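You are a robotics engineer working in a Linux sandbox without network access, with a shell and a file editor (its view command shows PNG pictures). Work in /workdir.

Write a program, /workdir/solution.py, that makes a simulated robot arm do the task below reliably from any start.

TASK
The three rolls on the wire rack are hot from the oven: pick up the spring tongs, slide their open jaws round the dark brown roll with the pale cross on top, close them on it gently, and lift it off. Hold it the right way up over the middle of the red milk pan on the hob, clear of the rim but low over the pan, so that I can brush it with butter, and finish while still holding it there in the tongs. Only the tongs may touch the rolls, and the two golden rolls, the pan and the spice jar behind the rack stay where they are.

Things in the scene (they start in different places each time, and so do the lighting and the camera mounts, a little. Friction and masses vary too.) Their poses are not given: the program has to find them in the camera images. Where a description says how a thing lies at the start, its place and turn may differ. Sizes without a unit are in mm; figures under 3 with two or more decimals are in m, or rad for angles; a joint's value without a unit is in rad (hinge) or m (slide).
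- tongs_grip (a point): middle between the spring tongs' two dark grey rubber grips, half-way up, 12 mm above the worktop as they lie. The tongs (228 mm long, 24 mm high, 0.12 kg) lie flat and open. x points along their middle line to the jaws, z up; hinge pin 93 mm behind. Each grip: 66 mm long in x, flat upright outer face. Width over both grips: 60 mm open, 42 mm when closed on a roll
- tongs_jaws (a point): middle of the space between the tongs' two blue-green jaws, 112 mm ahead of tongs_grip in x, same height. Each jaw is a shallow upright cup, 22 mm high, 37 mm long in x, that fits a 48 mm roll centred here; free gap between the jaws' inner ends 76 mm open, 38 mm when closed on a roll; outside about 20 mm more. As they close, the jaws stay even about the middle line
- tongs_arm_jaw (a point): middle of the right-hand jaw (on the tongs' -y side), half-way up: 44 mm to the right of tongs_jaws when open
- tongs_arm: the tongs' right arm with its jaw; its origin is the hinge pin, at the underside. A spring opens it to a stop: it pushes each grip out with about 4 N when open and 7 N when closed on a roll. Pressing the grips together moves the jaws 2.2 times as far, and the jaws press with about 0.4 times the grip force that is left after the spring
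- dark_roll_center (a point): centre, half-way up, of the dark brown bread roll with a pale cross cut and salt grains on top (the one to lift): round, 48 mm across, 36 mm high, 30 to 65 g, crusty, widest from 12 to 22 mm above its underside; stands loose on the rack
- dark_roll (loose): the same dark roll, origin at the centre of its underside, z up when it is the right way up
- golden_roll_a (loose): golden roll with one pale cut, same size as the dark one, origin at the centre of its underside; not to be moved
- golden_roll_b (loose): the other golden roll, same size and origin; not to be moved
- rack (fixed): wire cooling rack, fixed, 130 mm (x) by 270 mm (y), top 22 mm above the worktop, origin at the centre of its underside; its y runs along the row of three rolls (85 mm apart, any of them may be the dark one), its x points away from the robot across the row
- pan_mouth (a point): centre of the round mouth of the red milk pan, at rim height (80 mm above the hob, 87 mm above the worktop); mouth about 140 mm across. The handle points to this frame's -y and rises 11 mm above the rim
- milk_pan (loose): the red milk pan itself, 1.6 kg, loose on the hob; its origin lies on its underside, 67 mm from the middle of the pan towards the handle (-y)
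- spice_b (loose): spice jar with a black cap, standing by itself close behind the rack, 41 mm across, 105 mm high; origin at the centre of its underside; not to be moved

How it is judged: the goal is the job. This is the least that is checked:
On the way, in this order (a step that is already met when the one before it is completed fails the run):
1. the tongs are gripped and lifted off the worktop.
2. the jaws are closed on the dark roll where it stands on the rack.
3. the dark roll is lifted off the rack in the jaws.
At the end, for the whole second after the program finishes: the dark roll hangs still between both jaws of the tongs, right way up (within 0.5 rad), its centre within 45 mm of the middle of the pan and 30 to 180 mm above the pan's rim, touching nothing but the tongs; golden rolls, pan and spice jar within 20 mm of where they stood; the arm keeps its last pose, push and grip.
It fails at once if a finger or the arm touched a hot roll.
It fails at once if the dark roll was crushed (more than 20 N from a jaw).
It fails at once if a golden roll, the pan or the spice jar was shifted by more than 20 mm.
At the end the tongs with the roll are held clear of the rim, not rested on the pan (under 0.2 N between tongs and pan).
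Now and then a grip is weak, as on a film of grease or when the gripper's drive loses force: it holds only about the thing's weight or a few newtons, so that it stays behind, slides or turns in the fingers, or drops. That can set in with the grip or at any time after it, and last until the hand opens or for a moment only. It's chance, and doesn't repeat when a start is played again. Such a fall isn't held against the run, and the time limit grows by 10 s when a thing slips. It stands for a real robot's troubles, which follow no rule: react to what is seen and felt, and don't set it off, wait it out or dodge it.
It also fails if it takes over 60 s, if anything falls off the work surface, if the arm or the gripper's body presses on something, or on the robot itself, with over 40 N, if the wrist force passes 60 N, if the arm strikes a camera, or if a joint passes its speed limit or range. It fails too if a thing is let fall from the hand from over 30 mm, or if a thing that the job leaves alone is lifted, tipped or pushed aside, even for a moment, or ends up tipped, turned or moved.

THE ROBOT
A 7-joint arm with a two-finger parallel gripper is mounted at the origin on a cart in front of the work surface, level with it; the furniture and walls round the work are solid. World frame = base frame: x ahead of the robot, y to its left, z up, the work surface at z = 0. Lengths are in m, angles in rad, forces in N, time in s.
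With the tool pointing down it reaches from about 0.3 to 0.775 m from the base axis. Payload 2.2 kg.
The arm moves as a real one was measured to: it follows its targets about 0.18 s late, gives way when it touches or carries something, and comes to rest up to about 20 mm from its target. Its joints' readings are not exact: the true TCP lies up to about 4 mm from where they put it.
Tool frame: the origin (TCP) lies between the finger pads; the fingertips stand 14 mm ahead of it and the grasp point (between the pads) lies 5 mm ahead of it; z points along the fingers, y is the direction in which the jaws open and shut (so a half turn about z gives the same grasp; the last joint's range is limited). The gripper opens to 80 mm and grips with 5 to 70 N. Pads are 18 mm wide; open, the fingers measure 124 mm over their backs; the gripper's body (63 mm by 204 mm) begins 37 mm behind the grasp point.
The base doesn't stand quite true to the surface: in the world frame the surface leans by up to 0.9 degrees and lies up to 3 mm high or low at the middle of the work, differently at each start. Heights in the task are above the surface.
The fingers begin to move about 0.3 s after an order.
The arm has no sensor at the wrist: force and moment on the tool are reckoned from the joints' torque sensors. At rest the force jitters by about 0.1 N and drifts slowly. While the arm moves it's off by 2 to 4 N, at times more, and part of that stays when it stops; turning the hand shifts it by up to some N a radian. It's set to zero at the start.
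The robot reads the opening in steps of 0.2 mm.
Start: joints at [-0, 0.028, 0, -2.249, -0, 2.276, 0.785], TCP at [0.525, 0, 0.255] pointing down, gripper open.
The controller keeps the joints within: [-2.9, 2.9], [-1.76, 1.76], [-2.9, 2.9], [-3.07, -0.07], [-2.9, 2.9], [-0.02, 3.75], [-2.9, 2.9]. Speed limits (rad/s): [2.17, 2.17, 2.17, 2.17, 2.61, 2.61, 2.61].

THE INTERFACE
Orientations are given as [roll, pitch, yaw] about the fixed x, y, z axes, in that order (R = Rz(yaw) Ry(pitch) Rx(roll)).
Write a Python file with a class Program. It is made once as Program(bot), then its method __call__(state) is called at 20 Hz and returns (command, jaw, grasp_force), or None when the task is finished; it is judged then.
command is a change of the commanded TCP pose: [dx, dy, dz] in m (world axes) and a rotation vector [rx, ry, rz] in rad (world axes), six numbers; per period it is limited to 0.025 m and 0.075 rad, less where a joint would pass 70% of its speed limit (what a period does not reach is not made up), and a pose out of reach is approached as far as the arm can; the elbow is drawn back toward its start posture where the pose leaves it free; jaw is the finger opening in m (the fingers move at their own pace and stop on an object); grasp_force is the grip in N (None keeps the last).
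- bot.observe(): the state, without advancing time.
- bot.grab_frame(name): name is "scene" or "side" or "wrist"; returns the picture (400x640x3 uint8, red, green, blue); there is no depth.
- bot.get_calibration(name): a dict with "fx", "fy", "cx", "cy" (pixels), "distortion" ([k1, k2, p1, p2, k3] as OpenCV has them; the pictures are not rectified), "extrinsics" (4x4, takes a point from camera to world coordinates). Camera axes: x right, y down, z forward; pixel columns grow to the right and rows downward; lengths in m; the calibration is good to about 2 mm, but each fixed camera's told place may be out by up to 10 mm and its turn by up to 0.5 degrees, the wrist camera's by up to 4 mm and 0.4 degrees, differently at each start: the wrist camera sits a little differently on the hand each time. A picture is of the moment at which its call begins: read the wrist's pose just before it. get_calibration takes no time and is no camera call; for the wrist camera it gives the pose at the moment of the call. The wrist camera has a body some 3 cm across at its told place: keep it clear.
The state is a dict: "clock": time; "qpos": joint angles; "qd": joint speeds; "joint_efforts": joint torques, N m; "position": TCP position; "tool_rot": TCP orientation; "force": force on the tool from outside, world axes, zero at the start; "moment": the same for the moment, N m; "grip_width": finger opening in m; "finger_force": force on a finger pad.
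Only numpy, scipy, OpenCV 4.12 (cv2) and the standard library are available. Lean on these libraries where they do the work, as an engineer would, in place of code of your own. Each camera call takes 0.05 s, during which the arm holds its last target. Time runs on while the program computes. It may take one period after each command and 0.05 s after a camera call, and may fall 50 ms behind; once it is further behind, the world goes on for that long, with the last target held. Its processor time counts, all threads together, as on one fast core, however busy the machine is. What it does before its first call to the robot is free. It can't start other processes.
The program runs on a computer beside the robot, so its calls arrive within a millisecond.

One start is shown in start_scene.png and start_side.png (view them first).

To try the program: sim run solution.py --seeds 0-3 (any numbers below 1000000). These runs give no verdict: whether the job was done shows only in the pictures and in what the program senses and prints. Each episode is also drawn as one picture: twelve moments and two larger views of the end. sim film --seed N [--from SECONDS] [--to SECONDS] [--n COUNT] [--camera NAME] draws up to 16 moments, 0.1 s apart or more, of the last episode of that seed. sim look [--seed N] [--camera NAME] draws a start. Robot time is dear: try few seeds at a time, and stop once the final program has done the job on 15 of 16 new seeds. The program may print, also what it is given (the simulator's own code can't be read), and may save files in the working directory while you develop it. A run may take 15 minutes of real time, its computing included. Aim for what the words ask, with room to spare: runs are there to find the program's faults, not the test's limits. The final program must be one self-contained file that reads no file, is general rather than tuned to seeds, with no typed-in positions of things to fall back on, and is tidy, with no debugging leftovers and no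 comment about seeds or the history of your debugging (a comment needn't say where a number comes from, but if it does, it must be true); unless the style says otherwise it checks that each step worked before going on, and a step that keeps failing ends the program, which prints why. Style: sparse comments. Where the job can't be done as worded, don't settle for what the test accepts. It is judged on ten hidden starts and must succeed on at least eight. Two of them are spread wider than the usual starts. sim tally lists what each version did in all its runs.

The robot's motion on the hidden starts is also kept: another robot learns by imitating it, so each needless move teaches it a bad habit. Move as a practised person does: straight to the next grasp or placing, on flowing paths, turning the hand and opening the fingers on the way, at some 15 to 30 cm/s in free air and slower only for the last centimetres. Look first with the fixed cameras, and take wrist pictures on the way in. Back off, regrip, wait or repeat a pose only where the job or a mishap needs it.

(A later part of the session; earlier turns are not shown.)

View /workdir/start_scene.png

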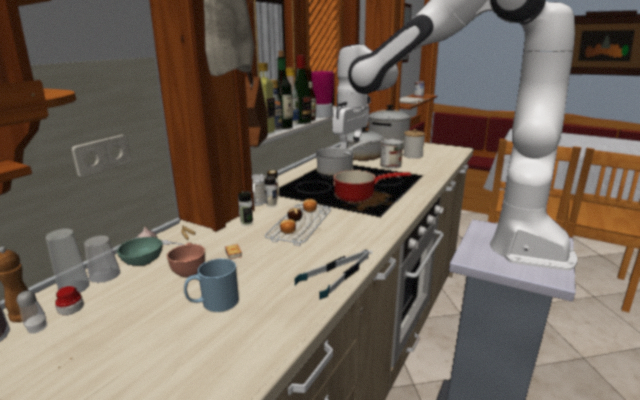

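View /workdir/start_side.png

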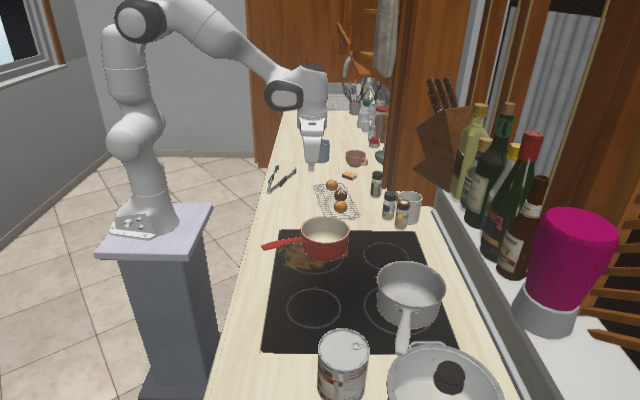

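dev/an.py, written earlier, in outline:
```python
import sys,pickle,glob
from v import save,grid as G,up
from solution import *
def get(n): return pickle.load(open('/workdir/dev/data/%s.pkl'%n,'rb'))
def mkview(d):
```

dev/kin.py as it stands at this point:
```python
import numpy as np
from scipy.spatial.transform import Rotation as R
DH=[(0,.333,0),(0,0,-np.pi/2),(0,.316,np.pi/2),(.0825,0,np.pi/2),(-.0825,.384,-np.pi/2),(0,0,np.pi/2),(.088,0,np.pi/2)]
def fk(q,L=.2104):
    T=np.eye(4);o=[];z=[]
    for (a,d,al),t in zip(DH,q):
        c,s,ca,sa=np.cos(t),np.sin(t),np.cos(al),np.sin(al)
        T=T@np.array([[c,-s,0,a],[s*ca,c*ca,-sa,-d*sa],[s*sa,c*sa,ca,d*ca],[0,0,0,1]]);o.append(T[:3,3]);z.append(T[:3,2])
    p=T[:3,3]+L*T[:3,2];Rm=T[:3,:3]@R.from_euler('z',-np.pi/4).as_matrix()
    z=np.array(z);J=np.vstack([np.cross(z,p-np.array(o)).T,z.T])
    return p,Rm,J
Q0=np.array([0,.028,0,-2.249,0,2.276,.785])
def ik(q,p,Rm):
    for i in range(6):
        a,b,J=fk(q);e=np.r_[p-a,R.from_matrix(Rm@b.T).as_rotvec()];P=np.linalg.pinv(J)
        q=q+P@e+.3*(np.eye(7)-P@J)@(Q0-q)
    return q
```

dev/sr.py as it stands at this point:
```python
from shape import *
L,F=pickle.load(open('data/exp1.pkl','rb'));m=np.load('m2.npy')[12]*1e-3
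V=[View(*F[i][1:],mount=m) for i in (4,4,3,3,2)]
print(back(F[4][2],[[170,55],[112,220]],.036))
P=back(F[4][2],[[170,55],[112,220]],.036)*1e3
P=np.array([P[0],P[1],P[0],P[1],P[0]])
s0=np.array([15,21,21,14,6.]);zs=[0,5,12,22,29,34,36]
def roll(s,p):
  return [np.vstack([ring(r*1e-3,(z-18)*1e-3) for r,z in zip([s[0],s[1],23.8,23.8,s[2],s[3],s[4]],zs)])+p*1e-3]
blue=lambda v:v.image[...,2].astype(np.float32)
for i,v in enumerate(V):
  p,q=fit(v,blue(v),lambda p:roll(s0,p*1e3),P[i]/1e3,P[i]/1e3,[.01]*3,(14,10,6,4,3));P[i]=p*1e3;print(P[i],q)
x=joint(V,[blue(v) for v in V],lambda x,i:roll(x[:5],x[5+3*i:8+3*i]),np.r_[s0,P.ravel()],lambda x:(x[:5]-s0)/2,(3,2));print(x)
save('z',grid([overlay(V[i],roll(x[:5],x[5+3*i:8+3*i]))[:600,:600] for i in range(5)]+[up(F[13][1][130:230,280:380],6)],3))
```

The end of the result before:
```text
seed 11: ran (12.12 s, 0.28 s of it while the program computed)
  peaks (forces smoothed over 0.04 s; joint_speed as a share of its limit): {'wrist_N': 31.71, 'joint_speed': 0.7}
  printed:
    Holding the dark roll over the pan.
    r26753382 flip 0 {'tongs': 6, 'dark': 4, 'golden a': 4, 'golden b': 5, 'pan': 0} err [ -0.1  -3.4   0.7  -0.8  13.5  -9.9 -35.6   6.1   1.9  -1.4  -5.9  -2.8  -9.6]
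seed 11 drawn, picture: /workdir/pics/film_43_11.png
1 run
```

```bash
cd /workdir/dev; python3 an.py r26753382 lohs
```

View /workdir/dev/e.png

View /workdir/pics/film_43_11.png

```text
0.00 [523.4   1.7 252.4  -0.   -0.1  -0.5] e [-0.6 -0.6 -1.3 -7.4 -3.5 -4. ] F [0. 0. 0.] 80.0 80.6 0.0
0.47 [521.1   6.8 251.5  -0.1  -0.3  -1.9] e [-0.8 -0.3 -1.4 -9.1 -4.1 -4.6] F [ 0.1 -0.1 -0. ] 80.0 80.6 0.0
0.62 [514.2  21.9 248.9  -0.2  -0.8  -6.1] e [ -1.7   2.7  -1.3  -9.8  -8.  -19.6] F [ 0.1 -0.7  0.1] 80.0 80.6 0.0
0.72 [503.3  45.6 244.2  -0.5  -1.6 -12.8] e [ -4.1   6.5  -0.7 -11.  -10.9 -26.9] F [ 0.1 -4.2  1.8] 80.0 80.1 0.0
0.82 [491.6  71.2 238.5  -0.7  -2.4 -20. ] e [ -8.8  10.    1.3 -13.5 -13.6 -30.8] F [ 0.5 -4.8  1.5] 80.0 80.1 0.0
0.97 [479.9  97.1 231.8  -0.9  -2.9 -27.2] e [-14.9  12.6   3.6 -11.7 -22.5 -61.8] F [ 0.3 -1.5  0.7] 80.0 79.9 0.0
1.07 [467.2 125.5 223.   -1.   -3.3 -35.1] e [-14.2   9.8   3.1  -5.7 -24.5 -90.1] F [-0.7 -0.4  1.2] 80.0 79.9 0.0
1.18 [454.5 153.9 212.4  -0.9  -3.2 -42.9] e [-11.1   5.5   1.9  -1.1 -19.3 -73.5] F [-0.2 -0.5  2.4] 80.0 79.9 0.0
1.27 [443.1 177.  201.6  -0.8  -2.7 -49.2] e [ -10.1   12.2   -2.3    9.9  -20.3 -130.1] F [0.5 0.3 1.3] 80.0 79.9 0.0
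1.43 [428.6 203.1 185.4  -0.5  -1.7 -56.1] e [  -8.1   16.5   -8.7   18.    -6.7 -164.2] F [-1.5  0.1  1.8] 80.0 79.9 0.0
1.52 [415.6 226.1 164.6  -0.2  -0.8 -62.1] e [  -4.9   14.9  -10.4   17.3    3.6 -143.3] F [-0.9  0.3  1.8] 80.0 79.9 0.0
1.62 [406.7 241.4 139.9  -0.1  -0.2 -66.1] e [  -2.3   17.2  -15.2   16.9   18.4 -130.4] F [-0.8 -3.8  4.2] 80.0 79.9 0.0
1.77 [402.1 247.  110.9  -0.   -0.  -67.5] e [   4.9   13.9  -22.6   10.9   31.3 -118.1] F [-2.9  1.1  2.1] 80.0 79.9 0.0
1.88 [401.2 246.9  81.9   0.    0.  -67.4] e [ 10.4   7.1 -24.6   5.2  25.3 -98.6] F [-3.   3.2  1.4] 80.0 79.9 0.0
1.98 [400.7 246.9  60.4   0.    0.  -67.3] e [ 13.4   1.7 -20.5  -0.2  20.3 -73.8] F [-1.6  1.4  2.3] 80.0 79.9 0.0
2.08 [400.4 246.8  46.8   0.    0.  -67.2] e [ 14.3   1.9 -20.1  -5.9  12.8 -61.6] F [-2.1  1.6  2.5] 80.0 79.9 0.0
2.23 [400.3 246.7  34.4   0.    0.  -67.1] e [ 12.4   6.3  -7.6 -10.   -8.1 -50.9] F [-0.2  0.   1.5] 80.0 79.9 0.0
2.33 [400.2 246.7  25.2   0.    0.  -67. ] e [  9.6   7.5   1.3  -9.6 -17.3 -47.7] F [-1.7 -0.9  1.7] 80.0 79.9 0.0
2.42 [400.2 246.7  18.9   0.    0.  -67. ] e [  2.7   4.9   0.4 -15.1  -3.4 -48.1] F [-0.7  1.5  9.3] 80.0 79.9 3.0
2.52 [400.1 246.7  14.5   0.    0.  -67. ] e [ -3.4   1.2  -5.4 -14.6   9.9 -48.7] F [-0.6  1.7  8.2] 80.0 79.9 2.5
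2.62 [400.1 246.7  11.7   0.    0.  -67. ] e [ -4.4   0.7  -5.1  -5.9   7.7 -48.1] F [-0.9  0.4  4.2] 80.0 79.9 0.0
2.73 [400.1 246.7  10.9   0.    0.  -67. ] e [ -1.2   2.5   0.7   4.8  -4.2 -48.2] F [-1.5  0.4  2.3] 80.0 79.9 0.0
2.83 [400.1 246.7  10.9   0.    0.  -67. ] e [  0.3   3.1   2.1   6.3  -3.7 -48.6] F [-6.2 -2.7 19.6] 57.0 79.9 9.2
2.92 [400.1 246.7  10.9   0.    0.  -67. ] e [  0.2   3.1   1.7   8.2  -2.1 -49.7] F [-8.5 -3.3 18.4] 57.0 79.9 8.0
3.02 [400.1 246.7  10.9   0.    0.  -67. ] e [  0.2   3.2   1.7   9.3  -1.5 -50.5] F [-8.3 -3.1 17.7] 57.0 79.9 7.6
3.12 [400.1 246.7  10.9   0.    0.  -67. ] e [ -0.3   3.    1.7   8.4   0.6 -50.5] F [0.1 1.8 4.9] 57.0 77.9 1.5
3.23 [400.1 246.7  10.9   0.    0.  -67. ] e [ -0.9   2.7   1.7   7.    2.5 -50.4] F [-7.3 -1.9 14.7] 57.0 69.2 6.5
3.33 [400.1 246.7  10.9   0.    0.  -67. ] e [ -0.9   2.6   1.7   6.9   2.5 -50.3] F [-6.  -1.2 13.6] 57.0 59.9 9.8
3.42 [400.1 246.6  12.9   0.    0.  -66.9] e [ -0.9   2.7   1.7   6.4   2.1 -47.7] F [-5.7 -1.2 13.2] 57.0 57.7 9.7
3.58 [400.1 246.5  21.1   0.    0.  -66.9] e [ -0.9   2.7   2.5   5.7   1.6 -44.1] F [-4.9 -1.  12.3] 57.0 57.2 9.2
3.67 [400.3 245.2  40.3   0.    0.  -66.4] e [ -1.    2.7   5.3   5.1   1.2 -40.9] F [-4.3 -0.2  8.1] 57.0 57.2 7.3
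3.77 [401.1 240.7  66.4   0.    0.  -64.5] e [ -1.3   2.3  14.8   2.5   0.5 -33.5] F [-1.5  0.6 -0.7] 57.0 57.2 4.0
3.92 [403.  229.9  93.7   0.    0.  -59.9] e [ -3.9  -4.6  36.6  -6.2  -0.6 -19.2] F [-2.9  1.8 -2.5] 57.0 57.2 4.0
4.03 [405.9 212.8 113.    0.1   0.  -52.8] e [ -6.7 -11.5  41.3  -8.9  -0.5   8.2] F [-2.1  2.2 -1.5] 57.0 57.2 4.0
4.12 [409.1 194.1 122.1   0.1   0.  -44.9] e [ -8.6 -14.2  33.2 -10.6  -4.1   6. ] F [-2.5  2.9 -0.4] 57.0 57.2 4.0
4.22 [411.8 178.4 124.7   0.1   0.  -38.4] e [ -9.3 -16.3  24.2 -10.3  -4.6  31.9] F [-1.5  3.   1. ] 57.0 57.2 4.0
4.38 [415.  159.7 124.4   0.2   0.  -30.6] e [-7.4 -9.3  6.5 -4.4  2.7 65.5] F [-0.2 -2.   0.7] 57.0 57.2 4.0
4.47 [418.2 140.9 122.1   0.2  -0.  -22.7] e [-3.2 -3.6  1.   0.2  5.3 48.5] F [-0.4  1.5  1. ] 57.0 57.2 4.0
4.58 [421.1 123.7 117.1   0.3  -0.  -15.5] e [ 2.9 -3.8 -0.1  3.4 -0.2 42.6] F [-0.3  1.4 -0.3] 57.0 57.2 4.0
4.72 [423.6 109.4 108.1   0.3  -0.   -9.5] e [  8.9  -4.2  -1.9   8.7 -13.9  47.2] F [ 1.5  0.  -0.3] 57.0 57.2 4.0
4.83 [425.2  99.6  90.    0.3  -0.1  -5.5] e [  9.9  -1.5  -6.   10.5 -18.6  50.4] F [ 0.3  2.2 -0.5] 57.0 57.2 4.0
4.92 [426.3  98.8  63.1   0.4  -0.1  -5.1] e [  9.    3.2 -10.5   8.1 -11.2  10.6] F [-0.2  1.9  1.6] 57.0 57.2 4.0
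5.03 [430.8  98.6  45.9   0.4  -0.1  -5.2] e [  7.5   5.8 -21.2   1.9   2.7  -4.1] F [-0.4 -0.5  1.8] 57.0 57.2 4.0
5.17 [441.3  97.9  38.6   0.4  -0.1  -5.2] e [ 11.   11.3 -24.6  -3.1  12.1 -39.4] F [-0.  -1.8  0.7] 57.0 57.2 4.0
5.28 [455.9  97.   37.8   0.4  -0.1  -5.2] e [ 15.7  10.9 -12.8  -6.3   4.5 -45.8] F [-0.8 -1.1 -0.1] 57.0 57.2 4.0
5.38 [466.4  96.4  37.3   0.4  -0.1  -5.2] e [ 18.2   8.3  -2.4  -8.   -3.8 -45.4] F [-2.7 -0.7 -0.5] 57.0 57.2 4.0
5.53 [474.3  95.9  36.9   0.4  -0.   -5.2] e [ 12.8   3.2   5.2  -9.7   7.7 -43.1] F [-0.9 -1.3 -1. ] 57.0 57.2 4.0
5.62 [480.8  95.5  36.6   0.4  -0.   -5.2] e [  7.1   1.3   6.9  -8.4  12.4 -41.6] F [-1.2 -1.4  0.5] 57.0 57.2 4.0
5.72 [484.9  95.2  36.4   0.4   0.   -5.2] e [  1.8   0.3   6.7  -5.3  12.  -40.6] F [-0.8 -1.5 -0.2] 57.0 57.2 4.0
5.83 [485.3  95.2  36.4   0.4   0.   -5.2] e [ -1.   -0.1   4.7  -1.3   8.9 -38.9] F [-0.3 -2.2 -1. ] 57.0 57.2 4.0
5.92 [485.3  95.2  36.4   0.4   0.   -5.2] e [ -4.6   0.1   2.3   2.3   5.7 -36.2] F [ 0.4 -2.4  0.1] 57.0 57.2 4.0
6.03 [485.3  95.2  36.4   0.4   0.   -5.2] e [ -7.7   0.4   0.6   3.9   3.2 -32.2] F [ 0.5 -1.7  0.3] 57.0 57.2 4.0
6.12 [485.3  95.2  36.4   0.4   0.   -5.2] e [ -8.1   0.2   0.3   3.8   1.2 -29.7] F [-0.5 -1.8 -0. ] 57.0 57.2 4.0
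6.22 [485.3  95.2  36.4   0.4   0.   -5.2] e [ -7.6  -0.4   0.5   3.1  -0.7 -28.2] F [ 0.2 -1.7  0.3] 57.0 57.2 4.0
6.33 [485.3  95.2  36.4   0.4   0.   -5.2] e [ -7.4  -1.1   0.5   2.2  -1.4 -26.9] F [ 0.1 -2.   0.6] 57.0 57.2 4.0
6.42 [485.3  95.2  36.4   0.4   0.   -5.2] e [ -6.9  -1.7   0.7   1.5  -2.3 -25.7] F [ 0.8 -2.   1. ] 57.0 57.2 4.0
6.53 [485.3  95.2  36.4   0.4   0.   -5.2] e [ -5.3  -1.8   1.5   1.2  -5.2 -24.4] F [ 1.1 -1.4  1.2] 57.0 57.2 4.0
6.62 [485.3  95.2  36.4   0.4   0.   -5.2] e [ -3.1  -1.5   2.7   1.5  -9.3 -23.1] F [ 1.  -0.2  1.4] 57.0 57.2 4.0
6.72 [485.3  95.2  36.4   0.4   0.   -5.2] e [ -1.1  -1.    3.8   2.1 -13.1 -21.9] F [ 1.  -0.3  0.5] 53.8 57.2 4.0
6.83 [485.3  95.2  36.4   0.4   0.   -5.2] e [  0.1  -0.4   4.5   2.8 -15.4 -20.9] F [1.  0.2 0.1] 50.6 57.2 4.0
6.92 [485.3  95.2  36.4   0.4   0.   -5.2] e [  0.5  -0.    4.3   3.1 -14.9 -19.9] F [ 1.1  0.5 -0.2] 47.4 57.2 4.0
7.03 [485.3  95.2  36.4   0.4   0.   -5.2] e [  0.6   0.1   3.4   3.  -11.6 -19. ] F [ 0.4  0.8 -0.6] 44.2 56.1 4.2
7.12 [485.3  95.2  36.4   0.4   0.   -5.2] e [  0.5   0.2   2.2   2.6  -7.4 -18.2] F [-0.1  0.6 -1. ] 41.0 53.1 4.5
7.22 [485.3  95.2  36.4   0.4   0.   -5.2] e [  0.5   0.2   0.8   2.   -3.2 -17.5] F [-0.8  0.4 -1.3] 37.8 49.9 5.2
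7.33 [485.3  95.2  36.4   0.4   0.   -5.2] e [  0.4   0.1  -0.4   1.5  -0.  -16.7] F [-0.6  0.5 -1.1] 34.6 46.8 5.7
7.42 [485.3  95.2  36.4   0.4   0.   -5.2] e [  0.4  -0.   -1.2   1.    1.9 -15.7] F [-0.6 -0.1 -0.9] 31.4 43.6 6.2
7.58 [485.3  95.2  40.7   0.4   0.   -5.2] e [  0.5  -0.1  -1.5   0.5   2.4 -14.1] F [-0.4 -0.3 -1.1] 31.4 42.4 23.7
7.67 [485.4  94.8  54.9   0.4   0.   -5.2] e [  0.5  -0.2   0.4   0.2   2.5 -13.2] F [-0.5 -0.3 -1.3] 31.4 42.4 23.7
7.78 [485.7  92.6  79.2   0.4   0.   -5.2] e [ -0.1  -0.3   3.6  -0.7   5.1 -11.5] F [-0.8 -1.2 -2.6] 31.4 42.4 23.7
7.88 [486.4  87.  105.1   0.4   0.   -5.2] e [-1.9 -1.  13.1 -1.9 11.2 -8.4] F [-0.2 -0.  -4.7] 31.4 42.4 23.7
8.03 [488.3  72.7 132.    0.5   0.   -5.2] e [-4.8 -5.5 24.3  0.5 10.2 -0.7] F [-0.9 -0.7 -2.8] 31.4 42.4 23.7
8.12 [491.1  51.8 144.4   0.5   0.1  -5.2] e [-5.6 -9.  18.7  2.3  8.5  0.7] F [ 1.  -0.4 -2.2] 31.4 42.4 23.7
8.22 [494.6  25.4 145.5   0.5   0.1  -5.2] e [ -5.  -13.   11.3   3.2   4.8  -0.6] F [ 0.7  0.4 -1.4] 31.4 42.4 23.7
8.38 [498.6  -4.1 145.5   0.5   0.1  -5.2] e [ -1.5 -14.2 -10.6   2.7   8.5  -1.4] F [-1.2 -0.4  0.3] 31.4 42.4 23.7
8.47 [502.8 -36.2 145.5   0.5   0.1  -5.2] e [  2.4 -12.  -18.6   2.6  11.    2.1] F [-0.6  1.1 -0.5] 31.4 42.4 23.7
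8.57 [507.1 -68.3 145.5   0.5   0.   -5.2] e [  5.8  -4.6 -18.5   1.9   9.4   1.5] F [-0.8  2.  -1.7] 31.4 42.4 23.7
8.68 [510.6 -95.1 145.5   0.5   0.   -5.2] e [ 11.9  -5.9 -16.1   0.3   5.    0.6] F [-1.8  1.6 -1.7] 31.4 42.4 23.7
8.82 [ 514.9 -127.2  145.5    0.5   -0.    -5.2] e [ 17.3  -2.8 -12.5  -0.6   3.1   3.4] F [-0.8 -1.3 -1.3] 31.4 42.4 23.7
8.93 [ 518.8 -156.9  145.4    0.5   -0.1   -5.2] e [ 16.9   1.6 -10.6  -0.4   2.2   3.7] F [-0.9 -0.1 -0.4] 31.4 42.4 23.7
9.03 [ 521.6 -177.6  145.4    0.6   -0.1   -5.2] e [15.  -1.6 -9.1 -0.8  1.9  0.9] F [-1.6 -0.5 -0.3] 31.4 42.4 23.7
9.18 [ 523.7 -193.3  145.3    0.6   -0.2   -5.2] e [10.8 -0.6 -6.2 -0.1  0.9 -0. ] F [-0.1 -1.2  0.7] 31.4 42.4 23.7
9.28 [ 525.4 -206.   145.3    0.7   -0.2   -5.2] e [ 8.3  4.6 -3.1  1.6 -1.7  1.9] F [-0.1 -0.4 -0.3] 31.4 42.4 23.7
9.38 [ 526.1 -211.3  145.3    0.7   -0.3   -5.2] e [ 5.2  8.6 -0.   2.  -3.6  1.2] F [-0.9  0.9  0.4] 31.4 42.4 23.7
9.47 [ 526.1 -211.4  145.3    0.7   -0.3   -5.2] e [ 2.   7.6  2.2  2.9 -4.8  0.4] F [-1.7  0.8 -0.4] 31.4 42.4 23.7
9.57 [ 526.1 -211.4  145.3    0.7   -0.3   -5.2] e [-1.2  9.6  3.6  4.1 -5.4  0.4] F [-1.4 -0.1 -0.8] 31.4 42.4 23.7
9.68 [ 526.1 -211.4  145.3    0.7   -0.3   -5.2] e [-3.9 10.2  4.2  4.4 -5.1 -0.8] F [-1.5  0.4  0.2] 31.4 42.4 23.7
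9.78 [ 526.1 -211.4  145.3    0.7   -0.3   -5.2] e [-5.7  7.4  4.1  2.9 -3.9 -5.9] F [-1.5  0.4  0.6] 31.4 42.4 23.7
9.88 [ 526.1 -211.4  145.3    0.7   -0.3   -5.2] e [ -6.9   4.3   4.2   1.   -3.4 -11.1] F [-2.  0.  1.] 31.4 42.4 23.7
9.97 [ 526.1 -211.4  145.3    0.7   -0.3   -5.2] e [ -7.7   2.1   4.3  -0.6  -2.9 -14.5] F [-3.  -0.5  1. ] 31.4 42.4 23.7
10.07 [ 526.1 -211.4  145.3    0.7   -0.3   -5.2] e [ -8.1   1.3   4.3  -1.8  -2.3 -15.6] F [-3.3 -0.   0.8] 31.4 42.4 23.7
10.18 [ 526.1 -211.4  145.3    0.7   -0.3   -5.2] e [ -8.2   1.4   3.5  -2.6  -0.7 -15. ] F [-2.6 -0.2  1.1] 31.4 42.4 23.7
10.28 [ 526.1 -211.4  145.3    0.7   -0.3   -5.2] e [ -7.4   1.7   2.3  -3.6   1.  -13.5] F [-1.4  0.1  1.2] 31.4 42.4 23.7
10.38 [ 526.1 -211.4  145.3    0.7   -0.3   -5.2] e [ -5.6   1.7   0.9  -4.9   1.9 -11.8] F [-0.8  0.9  0.2] 31.4 42.4 23.7
10.47 [ 526.1 -211.4  145.3    0.7   -0.3   -5.2] e [ -3.2   1.1  -0.5  -6.6   2.1 -10.6] F [-0.3  1.  -0.1] 31.4 42.4 23.7
10.57 [ 526.1 -211.4  145.3    0.7   -0.3   -5.2] e [ -0.8   0.1  -1.5  -8.4   1.7 -10. ] F [-0.3  0.3 -0.5] 31.4 42.4 23.7
0 tongs [ 10.6 -10.2 -11.6 -28.4  -0.2  21.6] [ 414.5  239.9    6.5   -7.    -2.7 5078.5]
0 dark [  5.5 -11.   -0.8] [605.3  81.3  36. ]
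0 golden a [ 1.1 -5.5 -1.8] [613.2 158.2  35.3]
0 golden b [ 4.1 -0.6 -2.3] [627.9 240.5  34.6]
1 tongs [ -1.5   1.8  -3.3 -14.9   2.5   1.9] [ 413.5  242.     5.4   -9.4   -2.4 5080.6]
1 dark [ 0.  -0.1  0.2] [605.5  82.4  35.4]
1 golden a [ 0.   0.2 -0.7] [613.3 159.3  34.8]
1 golden b [ 0.1  0.6 -0.9] [628.2 241.6  34.1]
2 tongs [ -1.    5.6  -4.1  -8.4  25.5 -10.9] [ 414.7  244.7    5.1  -10.1   -1.4 5072.6]
2 dark [-0.9  1.8 -0.6] [605.4  83.4  35.1]
2 golden a [-0.1  2.  -1.4] [613.6 160.6  34.3]
2 golden b [ 1.   3.3 -2.8] [629.5 243.3  33.6]
3 tongs [-5.3  3.  -0.8 -2.2 11.9 -8.4] [ 408.2  245.1    4.9   -9.3    1.3 5085. ]
3 dark [-3.   0.1 -1.3] [601.2  85.2  33.9]
3 golden a [-1.8  0.9  0.6] [606.9 163.3  33. ]
3 golden b [-0.9  0.7  0.6] [619.8 246.6  32.3]
4 tongs [-2.4  0.9  0.1 -6.  10.1 -4.2] [ 401.8  243.4    4.6   -9.1    4.5 5102.4]
4 golden a None [605.3 164.   32.9]
4 golden b [-0.5  1.1 -2.6] [617.9 247.5  31.5]
5 tongs [ 0.1 -1.   0.   1.3 -6.9  9.2] [ 401.6  243.     4.4  -10.7    3.7 5108.8]
6 3.4 [ 2.8 -1.6 -2.2 -4.4 -1.1 29.  12. ] 0 [114.7   1.7  -2.1]
7 3.8 [ 2.7 -1.6 -1.9 -5.6 -1.7 30.1 15.7] 0 [114.6   1.8  -1.8]
8 4.2 [ 2.7 -1.5 -1.8 -6.   0.  30.4 15.8] 0 [114.6   1.9  -1.8]
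9 4.6 [ 2.6 -1.5 -1.8 -6.3  1.1 30.3 15.8] 0 [114.6   1.9  -1.9]
10 5.0 [ 2.6 -1.5 -1.7 -7.1  0.4 30.9 16.1] 0 [114.5   2.   -1.8]
11 5.4 [ 2.5 -1.4 -1.9 -7.8 -1.1 30.5 16.2] 0 [114.5   2.   -1.8]
12 7.5 [ 0.5 -1.2 -2.1 -9.3 -6.2 37.7 91.4] 0 [112.4   3.   -1.4]
13 7.9 [ 0.5 -1.2 -1.9 -9.5  1.3 38.  91.7] 0 [112.4   3.1  -2.1]
14 8.3 [  0.6  -1.2  -2.  -10.4   0.7  38.   91.4] 0 [112.5   3.1  -2.1]
15 8.7 [  0.6  -1.2  -1.9 -10.1   2.3  38.   91.5] 0 [112.5   3.1  -2.2]
16 9.1 [  0.5  -1.1  -1.8 -12.8   3.7  37.9  91.4] 0 [112.4   3.1  -2.3]
17 10.6 [  0.7  -1.1  -1.9 -12.5   6.3  37.1  91.1] 0 [112.6   3.   -2.6]
```

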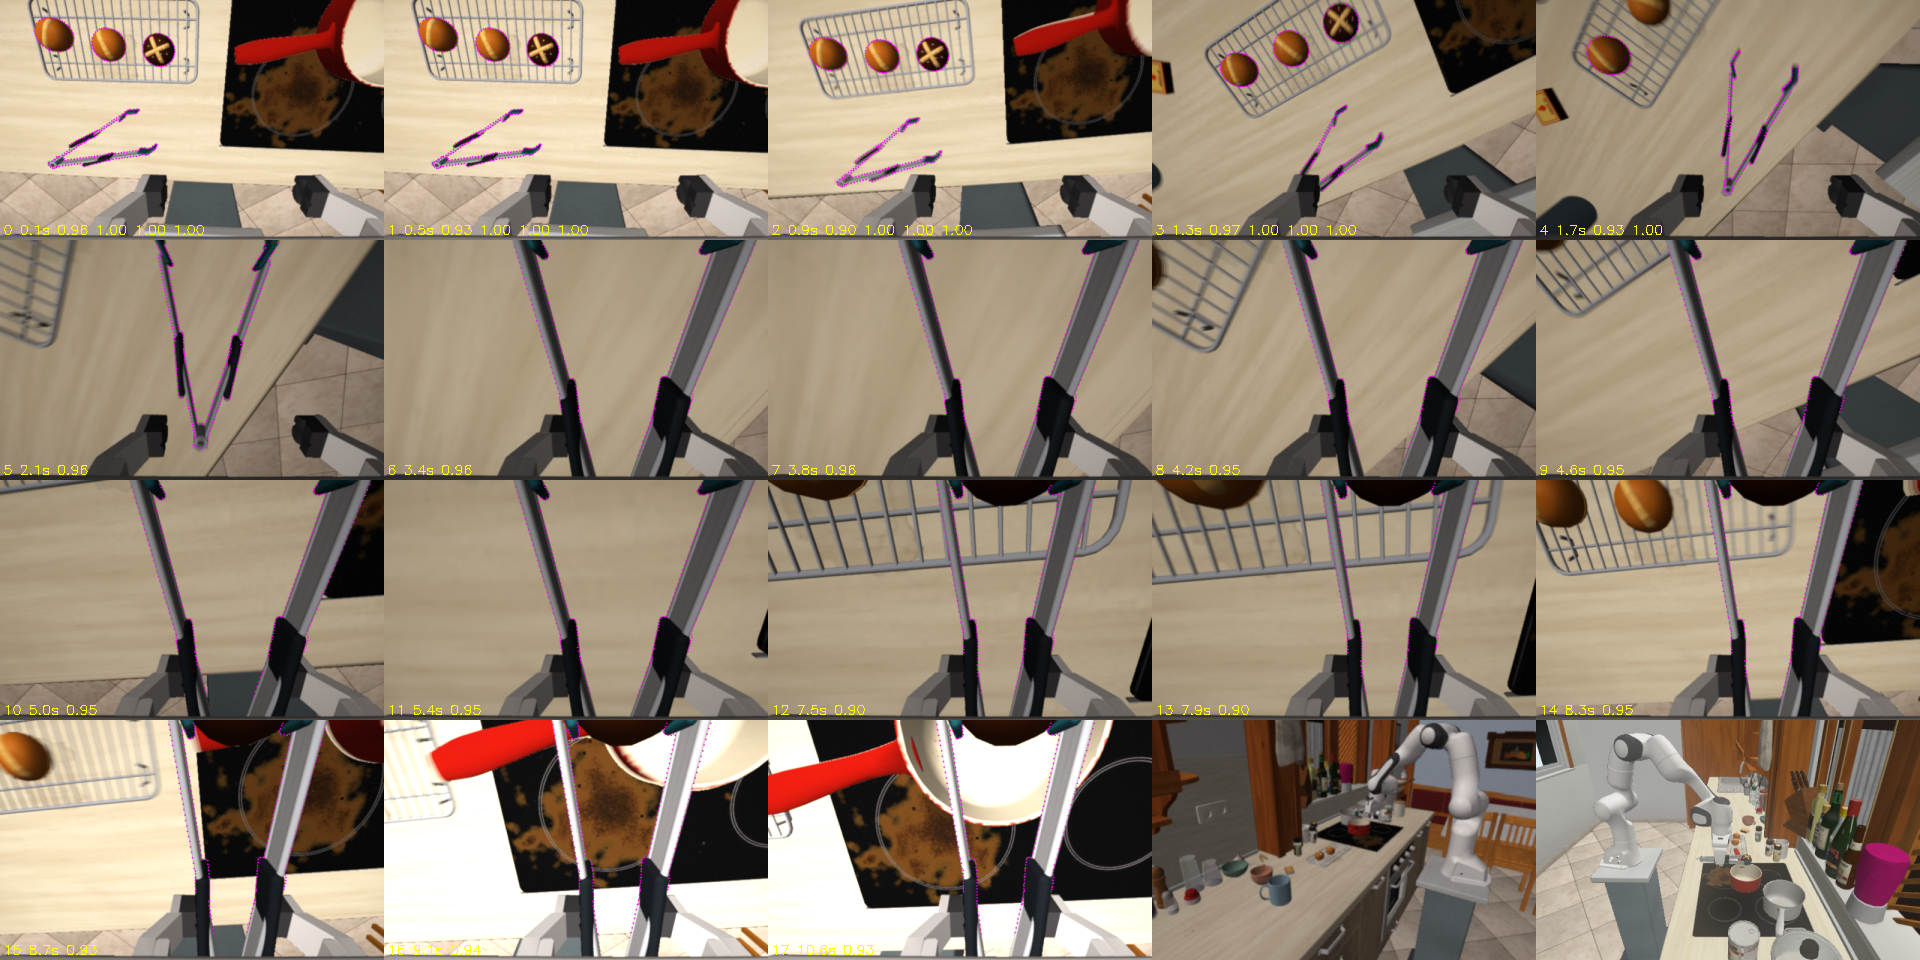

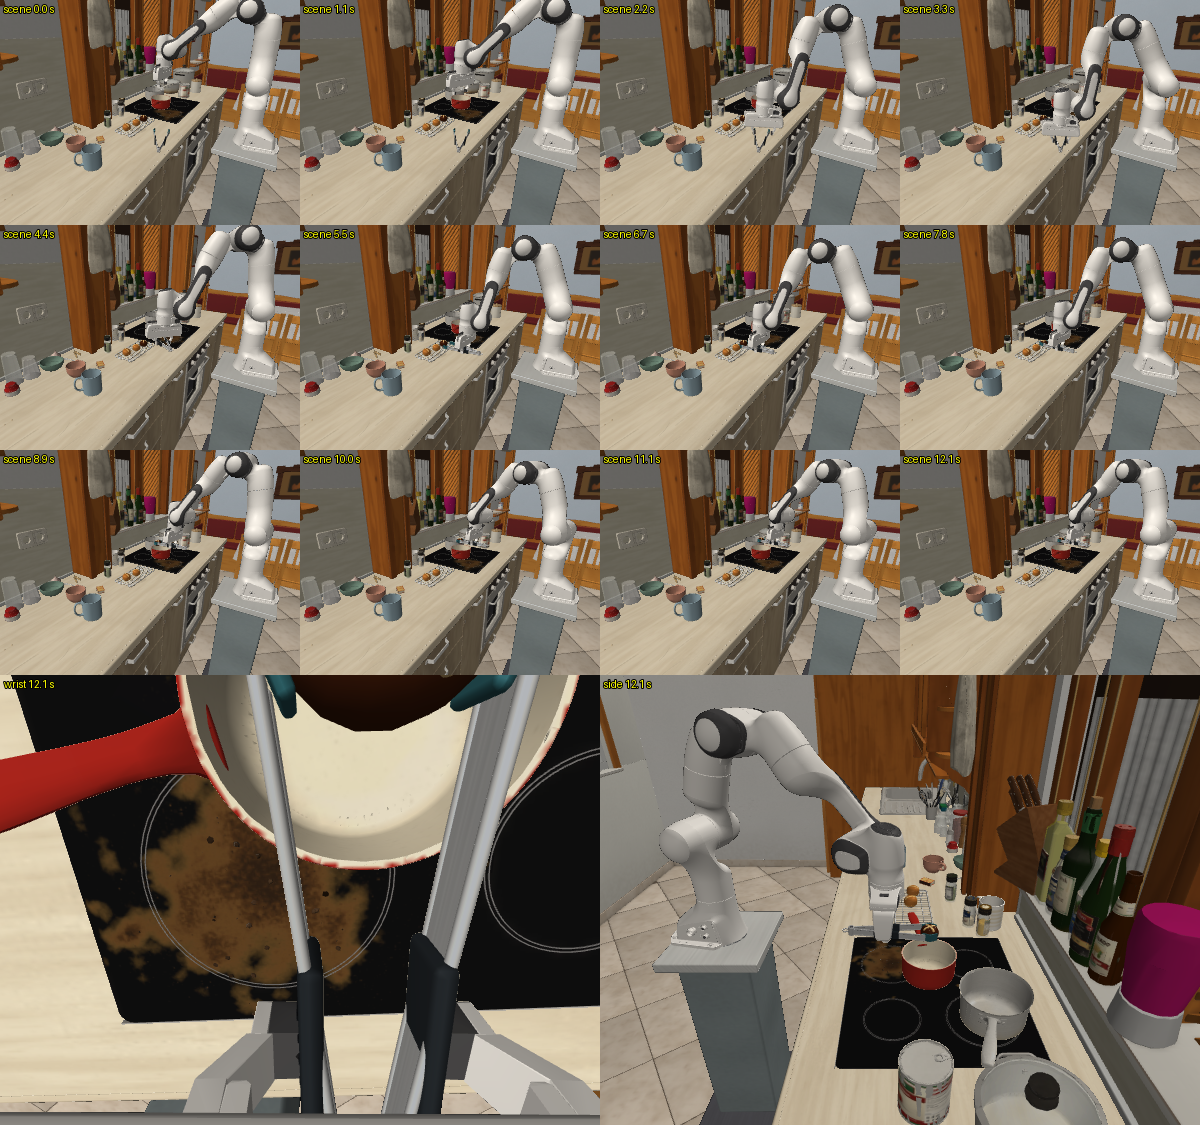

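```bash
cd /workdir/dev; cat > ident.py <<'E'
from an import *
from kin import fk,Q0
from scipy.optimize import least_squares
np.set_printoptions(precision=4)
VL=np.array([2.17]*4+[2.61]*3)
def step_ik(q,cmd,al):
    p,Rm,J=fk(q,.2056);p=p+cmd[:3];Rm=rot(cmd[3:])@Rm;q0=q
    q=q+al*(np.eye(7)-np.linalg.pinv(J)@J)@(Q0-q)
    for i in range(3):
        a,b,J=fk(q,.2056);q=q+np.linalg.pinv(J)@np.r_[p-a,turn_between(b,Rm)]
    k=np.max(abs(q-q0)/(VL*.7*.05));return q0+(q-q0)/max(k,1)
def sets():
    L,F=pickle.load(open('data/exp1.pkl','rb'))
    cm=[np.r_[L[i+1][1]-L[i][1],0,0,L[i+1][2]-L[i][2]] for i in range(len(L)-1)]
    t=np.array([l[0]['clock'] for l in L]);out=[(t[1:]-.05,cm,t,np.array([l[0]['qpos'] for l in L]))]
    d=get('r26753382')['log'];t=np.array([l[0]['clock'] for l in d])
    out.append((t[1:]-.05,[l[5][0] for l in d[:-1]],t,np.array([l[0]['qpos'] for l in d])))
    return out
def targets(cm,al):
    q=Q0.copy();Q=[]
    for c in cm:q=step_ik(q,c,al);Q.append(q)
    return np.array(Q)
def plant(tc,Qc,t,q0,P,dt=.005):
    d,tau,m,c,b=P;T=np.arange(0,t[-1]+dt,dt)
    kt=np.c_[tc,tc+.0499].ravel();kq=np.stack([np.vstack([Q0,Qc[:-1]]),Qc],1).reshape(-1,7)
    U=np.array([np.interp(T-d[j],kt,kq[:,j]) for j in range(7)]).T+b
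    q=q0.copy();v=np.zeros(7);o=[]
    for u in U:
        f=m*v/dt+u-q;v=np.sign(f)*np.maximum(abs(f)-c,0)/(m/dt+tau);q=q+v*dt;o.append(q)
    o=np.array(o);return np.array([np.interp(t,T,o[:,j]) for j in range(7)]).T
if __name__=='__main__':
  S=sets()
  for al in (.01,.02,.03,.05):
    QC=[targets(s[1],al) for s in S]
    def res(x):return np.vstack([plant(s[0],Qc,s[2],s[3][0],x.reshape(5,7))-s[3] for s,Qc in zip(S,QC)]).ravel()
    x0=np.repeat([.03,.13,.005,.008,0],7)
    sp=np.tile(np.eye(7),(len(res(x0))//7,5))
    r=least_squares(res,x0,jac_sparsity=sp,loss='soft_l1',f_scale=.002,x_scale=np.repeat([.03,.03,.003,.003,.003],7),bounds=(np.repeat([0,.01,1e-4,0,-1],7),1),diff_step=None,max_nfev=25)
    print(al,r.cost,np.sqrt((r.fun.reshape(-1,7)**2).mean(0))*1e3);print(r.x.reshape(5,7));np.save('plant%g.npy'%al,r.x)
E
time OMP_NUM_THREADS=1 python3 ident.py
```

```text
0.01 0.1810108789489251 [61.797   8.3078 57.289   7.6219 54.1944  5.8974 30.4641]
[[ 0.      0.0053  0.0065  0.1009  0.0002  0.0518  0.0624]
 [ 0.0712  0.1961  0.1368  0.1491  0.5695  0.0991  0.1188]
 [ 0.0114  0.0232  0.0201  0.0049  0.0022  0.0137  0.0035]
 [ 0.      0.0228  0.      0.0173  0.0029  0.0262  0.0448]
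 [-0.0288  0.013   0.0269 -0.0056 -0.0313  0.0143  0.0135]]
0.02 0.23487721941969505 [79.6667  8.8135 63.2775  7.8824 65.0375  6.5321 56.2607]
[[ 0.0008  0.009   0.0124  0.0815  0.1525  0.0585  0.0423]
 [ 0.0207  0.1905  0.2211  0.1645  0.303   0.0968  0.1457]
 [ 0.04    0.0237  0.0026  0.0078  0.0249  0.0134  0.0101]
 [ 0.063   0.0233  0.0418  0.0184  0.052   0.0258  0.0444]
 [-0.0645  0.013   0.052  -0.0064 -0.0654  0.0149  0.0298]]
0.03 0.25421215015944737 [86.8241  8.9324 61.9818  7.8837 52.0848  6.6861 73.9312]
[[ 0.      0.0036  0.0005  0.1161  0.3892  0.0672  0.0842]
 [ 0.0101  0.1926  0.2576  0.1272  0.0141  0.089   0.1457]
 [ 0.0026  0.0245  0.0003  0.0035  0.0018  0.0127  0.0004]
 [ 0.0699  0.0237  0.0668  0.0188  0.1251  0.026   0.0009]
 [-0.0854  0.0129  0.0724 -0.0066 -0.1273  0.0151  0.0414]]
0.05 0.23816806468859605 [95.1253  9.1868 62.7556  7.862  34.3266  6.6841 88.5757]
[[ 0.      0.0037  0.      0.0836  0.0046  0.0716  0.084 ]
 [ 0.01    0.1919  0.2231  0.1507  0.0101  0.0845  0.1477]
 [ 0.0001  0.0239  0.0001  0.0087  0.1487  0.0124  0.0007]
 [ 0.1098  0.0237  0.0945  0.0204  0.2036  0.026   0.0002]
 [-0.1098  0.0131  0.0826 -0.0067 -0.1741  0.0153  0.0452]]

real	0m44.936s
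user	0m44.480s
sys	0m0.420s
```

```bash
cd /workdir/dev; cat > ident2.py <<'E'
from ident import *
S=sets();QC=[]
for tc,cm,t,qm in S:
  q=Q0.copy();Q=[]
  for tt,c in zip(tc,cm):
    J=fk(q,.2056)[2];N=np.eye(7)-np.linalg.pinv(J)@J
    tgt=np.array([np.interp(tt+.22,t,qm[:,j]) for j in range(7)])
    q=step_ik(q,c,0);p,Rm,J=fk(q,.2056);q=q+N@(tgt-q)
    for i in range(2):
        a,b,J=fk(q,.2056);q=q+np.linalg.pinv(J)@np.r_[p-a,turn_between(b,Rm)]
    Q.append(q)
  QC.append(np.array(Q))
for use in ((0,),(1,),(0,1)):
    def res(x):return np.vstack([plant(S[k][0],QC[k],S[k][2],S[k][3][0],x.reshape(5,7))-S[k][3] for k in use]).ravel()
    x0=np.repeat([.03,.13,.005,.008,0],7)
    sp=np.tile(np.eye(7),(len(res(x0))//7,5))
    r=least_squares(res,x0,jac_sparsity=sp,loss='soft_l1',f_scale=.002,x_scale=np.repeat([.03,.03,.003,.003,.003],7),bounds=(np.repeat([0,.01,1e-4,0,-1],7),1),max_nfev=40)
    print(r.cost,np.sqrt((r.fun.reshape(-1,7)**2).mean(0))*1e3);print(r.x.reshape(5,7));np.save('plant.npy',r.x)
print(fk(Q0,.2056)[0])
E
time OMP_NUM_THREADS=1 python3 ident2.py
```

```text
0.012824278341728421 [3.0193 4.8418 5.1441 5.9747 1.2692 4.768  6.6816]
[[ 0.0842  0.0085  0.0331  0.1374  0.0664  0.0721  0.1088]
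 [ 0.0981  0.1822  0.1133  0.114   0.1418  0.071   0.0839]
 [ 0.0074  0.0205  0.0187  0.0011  0.0061  0.0123  0.0008]
 [ 0.0056  0.0233  0.0026  0.0162  0.0173  0.0284  0.0158]
 [ 0.0032  0.0145 -0.0022 -0.0051 -0.0013  0.014   0.005 ]]
0.010500534127333396 [ 8.0487 11.3962  8.6632  9.3347  6.1256  5.9697  3.0505]
[[ 0.0867  0.0591  0.0636  0.045   0.036   0.03    0.0529]
 [ 0.0894  0.1536  0.1155  0.1682  0.1722  0.1114  0.1348]
 [ 0.0045  0.0129  0.0049  0.0154  0.0038  0.0131  0.0071]
 [ 0.0069  0.0236  0.0032  0.0262  0.0148  0.0288  0.026 ]
 [ 0.0038  0.0146 -0.0027 -0.005  -0.0035  0.0119  0.0056]]
0.026336984629450184 [5.1513 7.6877 6.8623 7.4841 3.6791 5.5583 6.2171]
[[ 0.0867  0.0313  0.0456  0.1226  0.0453  0.0478  0.0791]
 [ 0.0954  0.1755  0.1279  0.128   0.1438  0.0999  0.1139]
 [ 0.007   0.0177  0.0135  0.0024  0.0043  0.014   0.0032]
 [ 0.0055  0.0228  0.0015  0.0171  0.0171  0.0265  0.0183]
 [ 0.0032  0.0139 -0.0019 -0.0052 -0.0016  0.0139  0.0042]]
[ 0.5248 -0.      0.2545]

real	0m31.142s
user	0m30.885s
sys	0m0.228s
```

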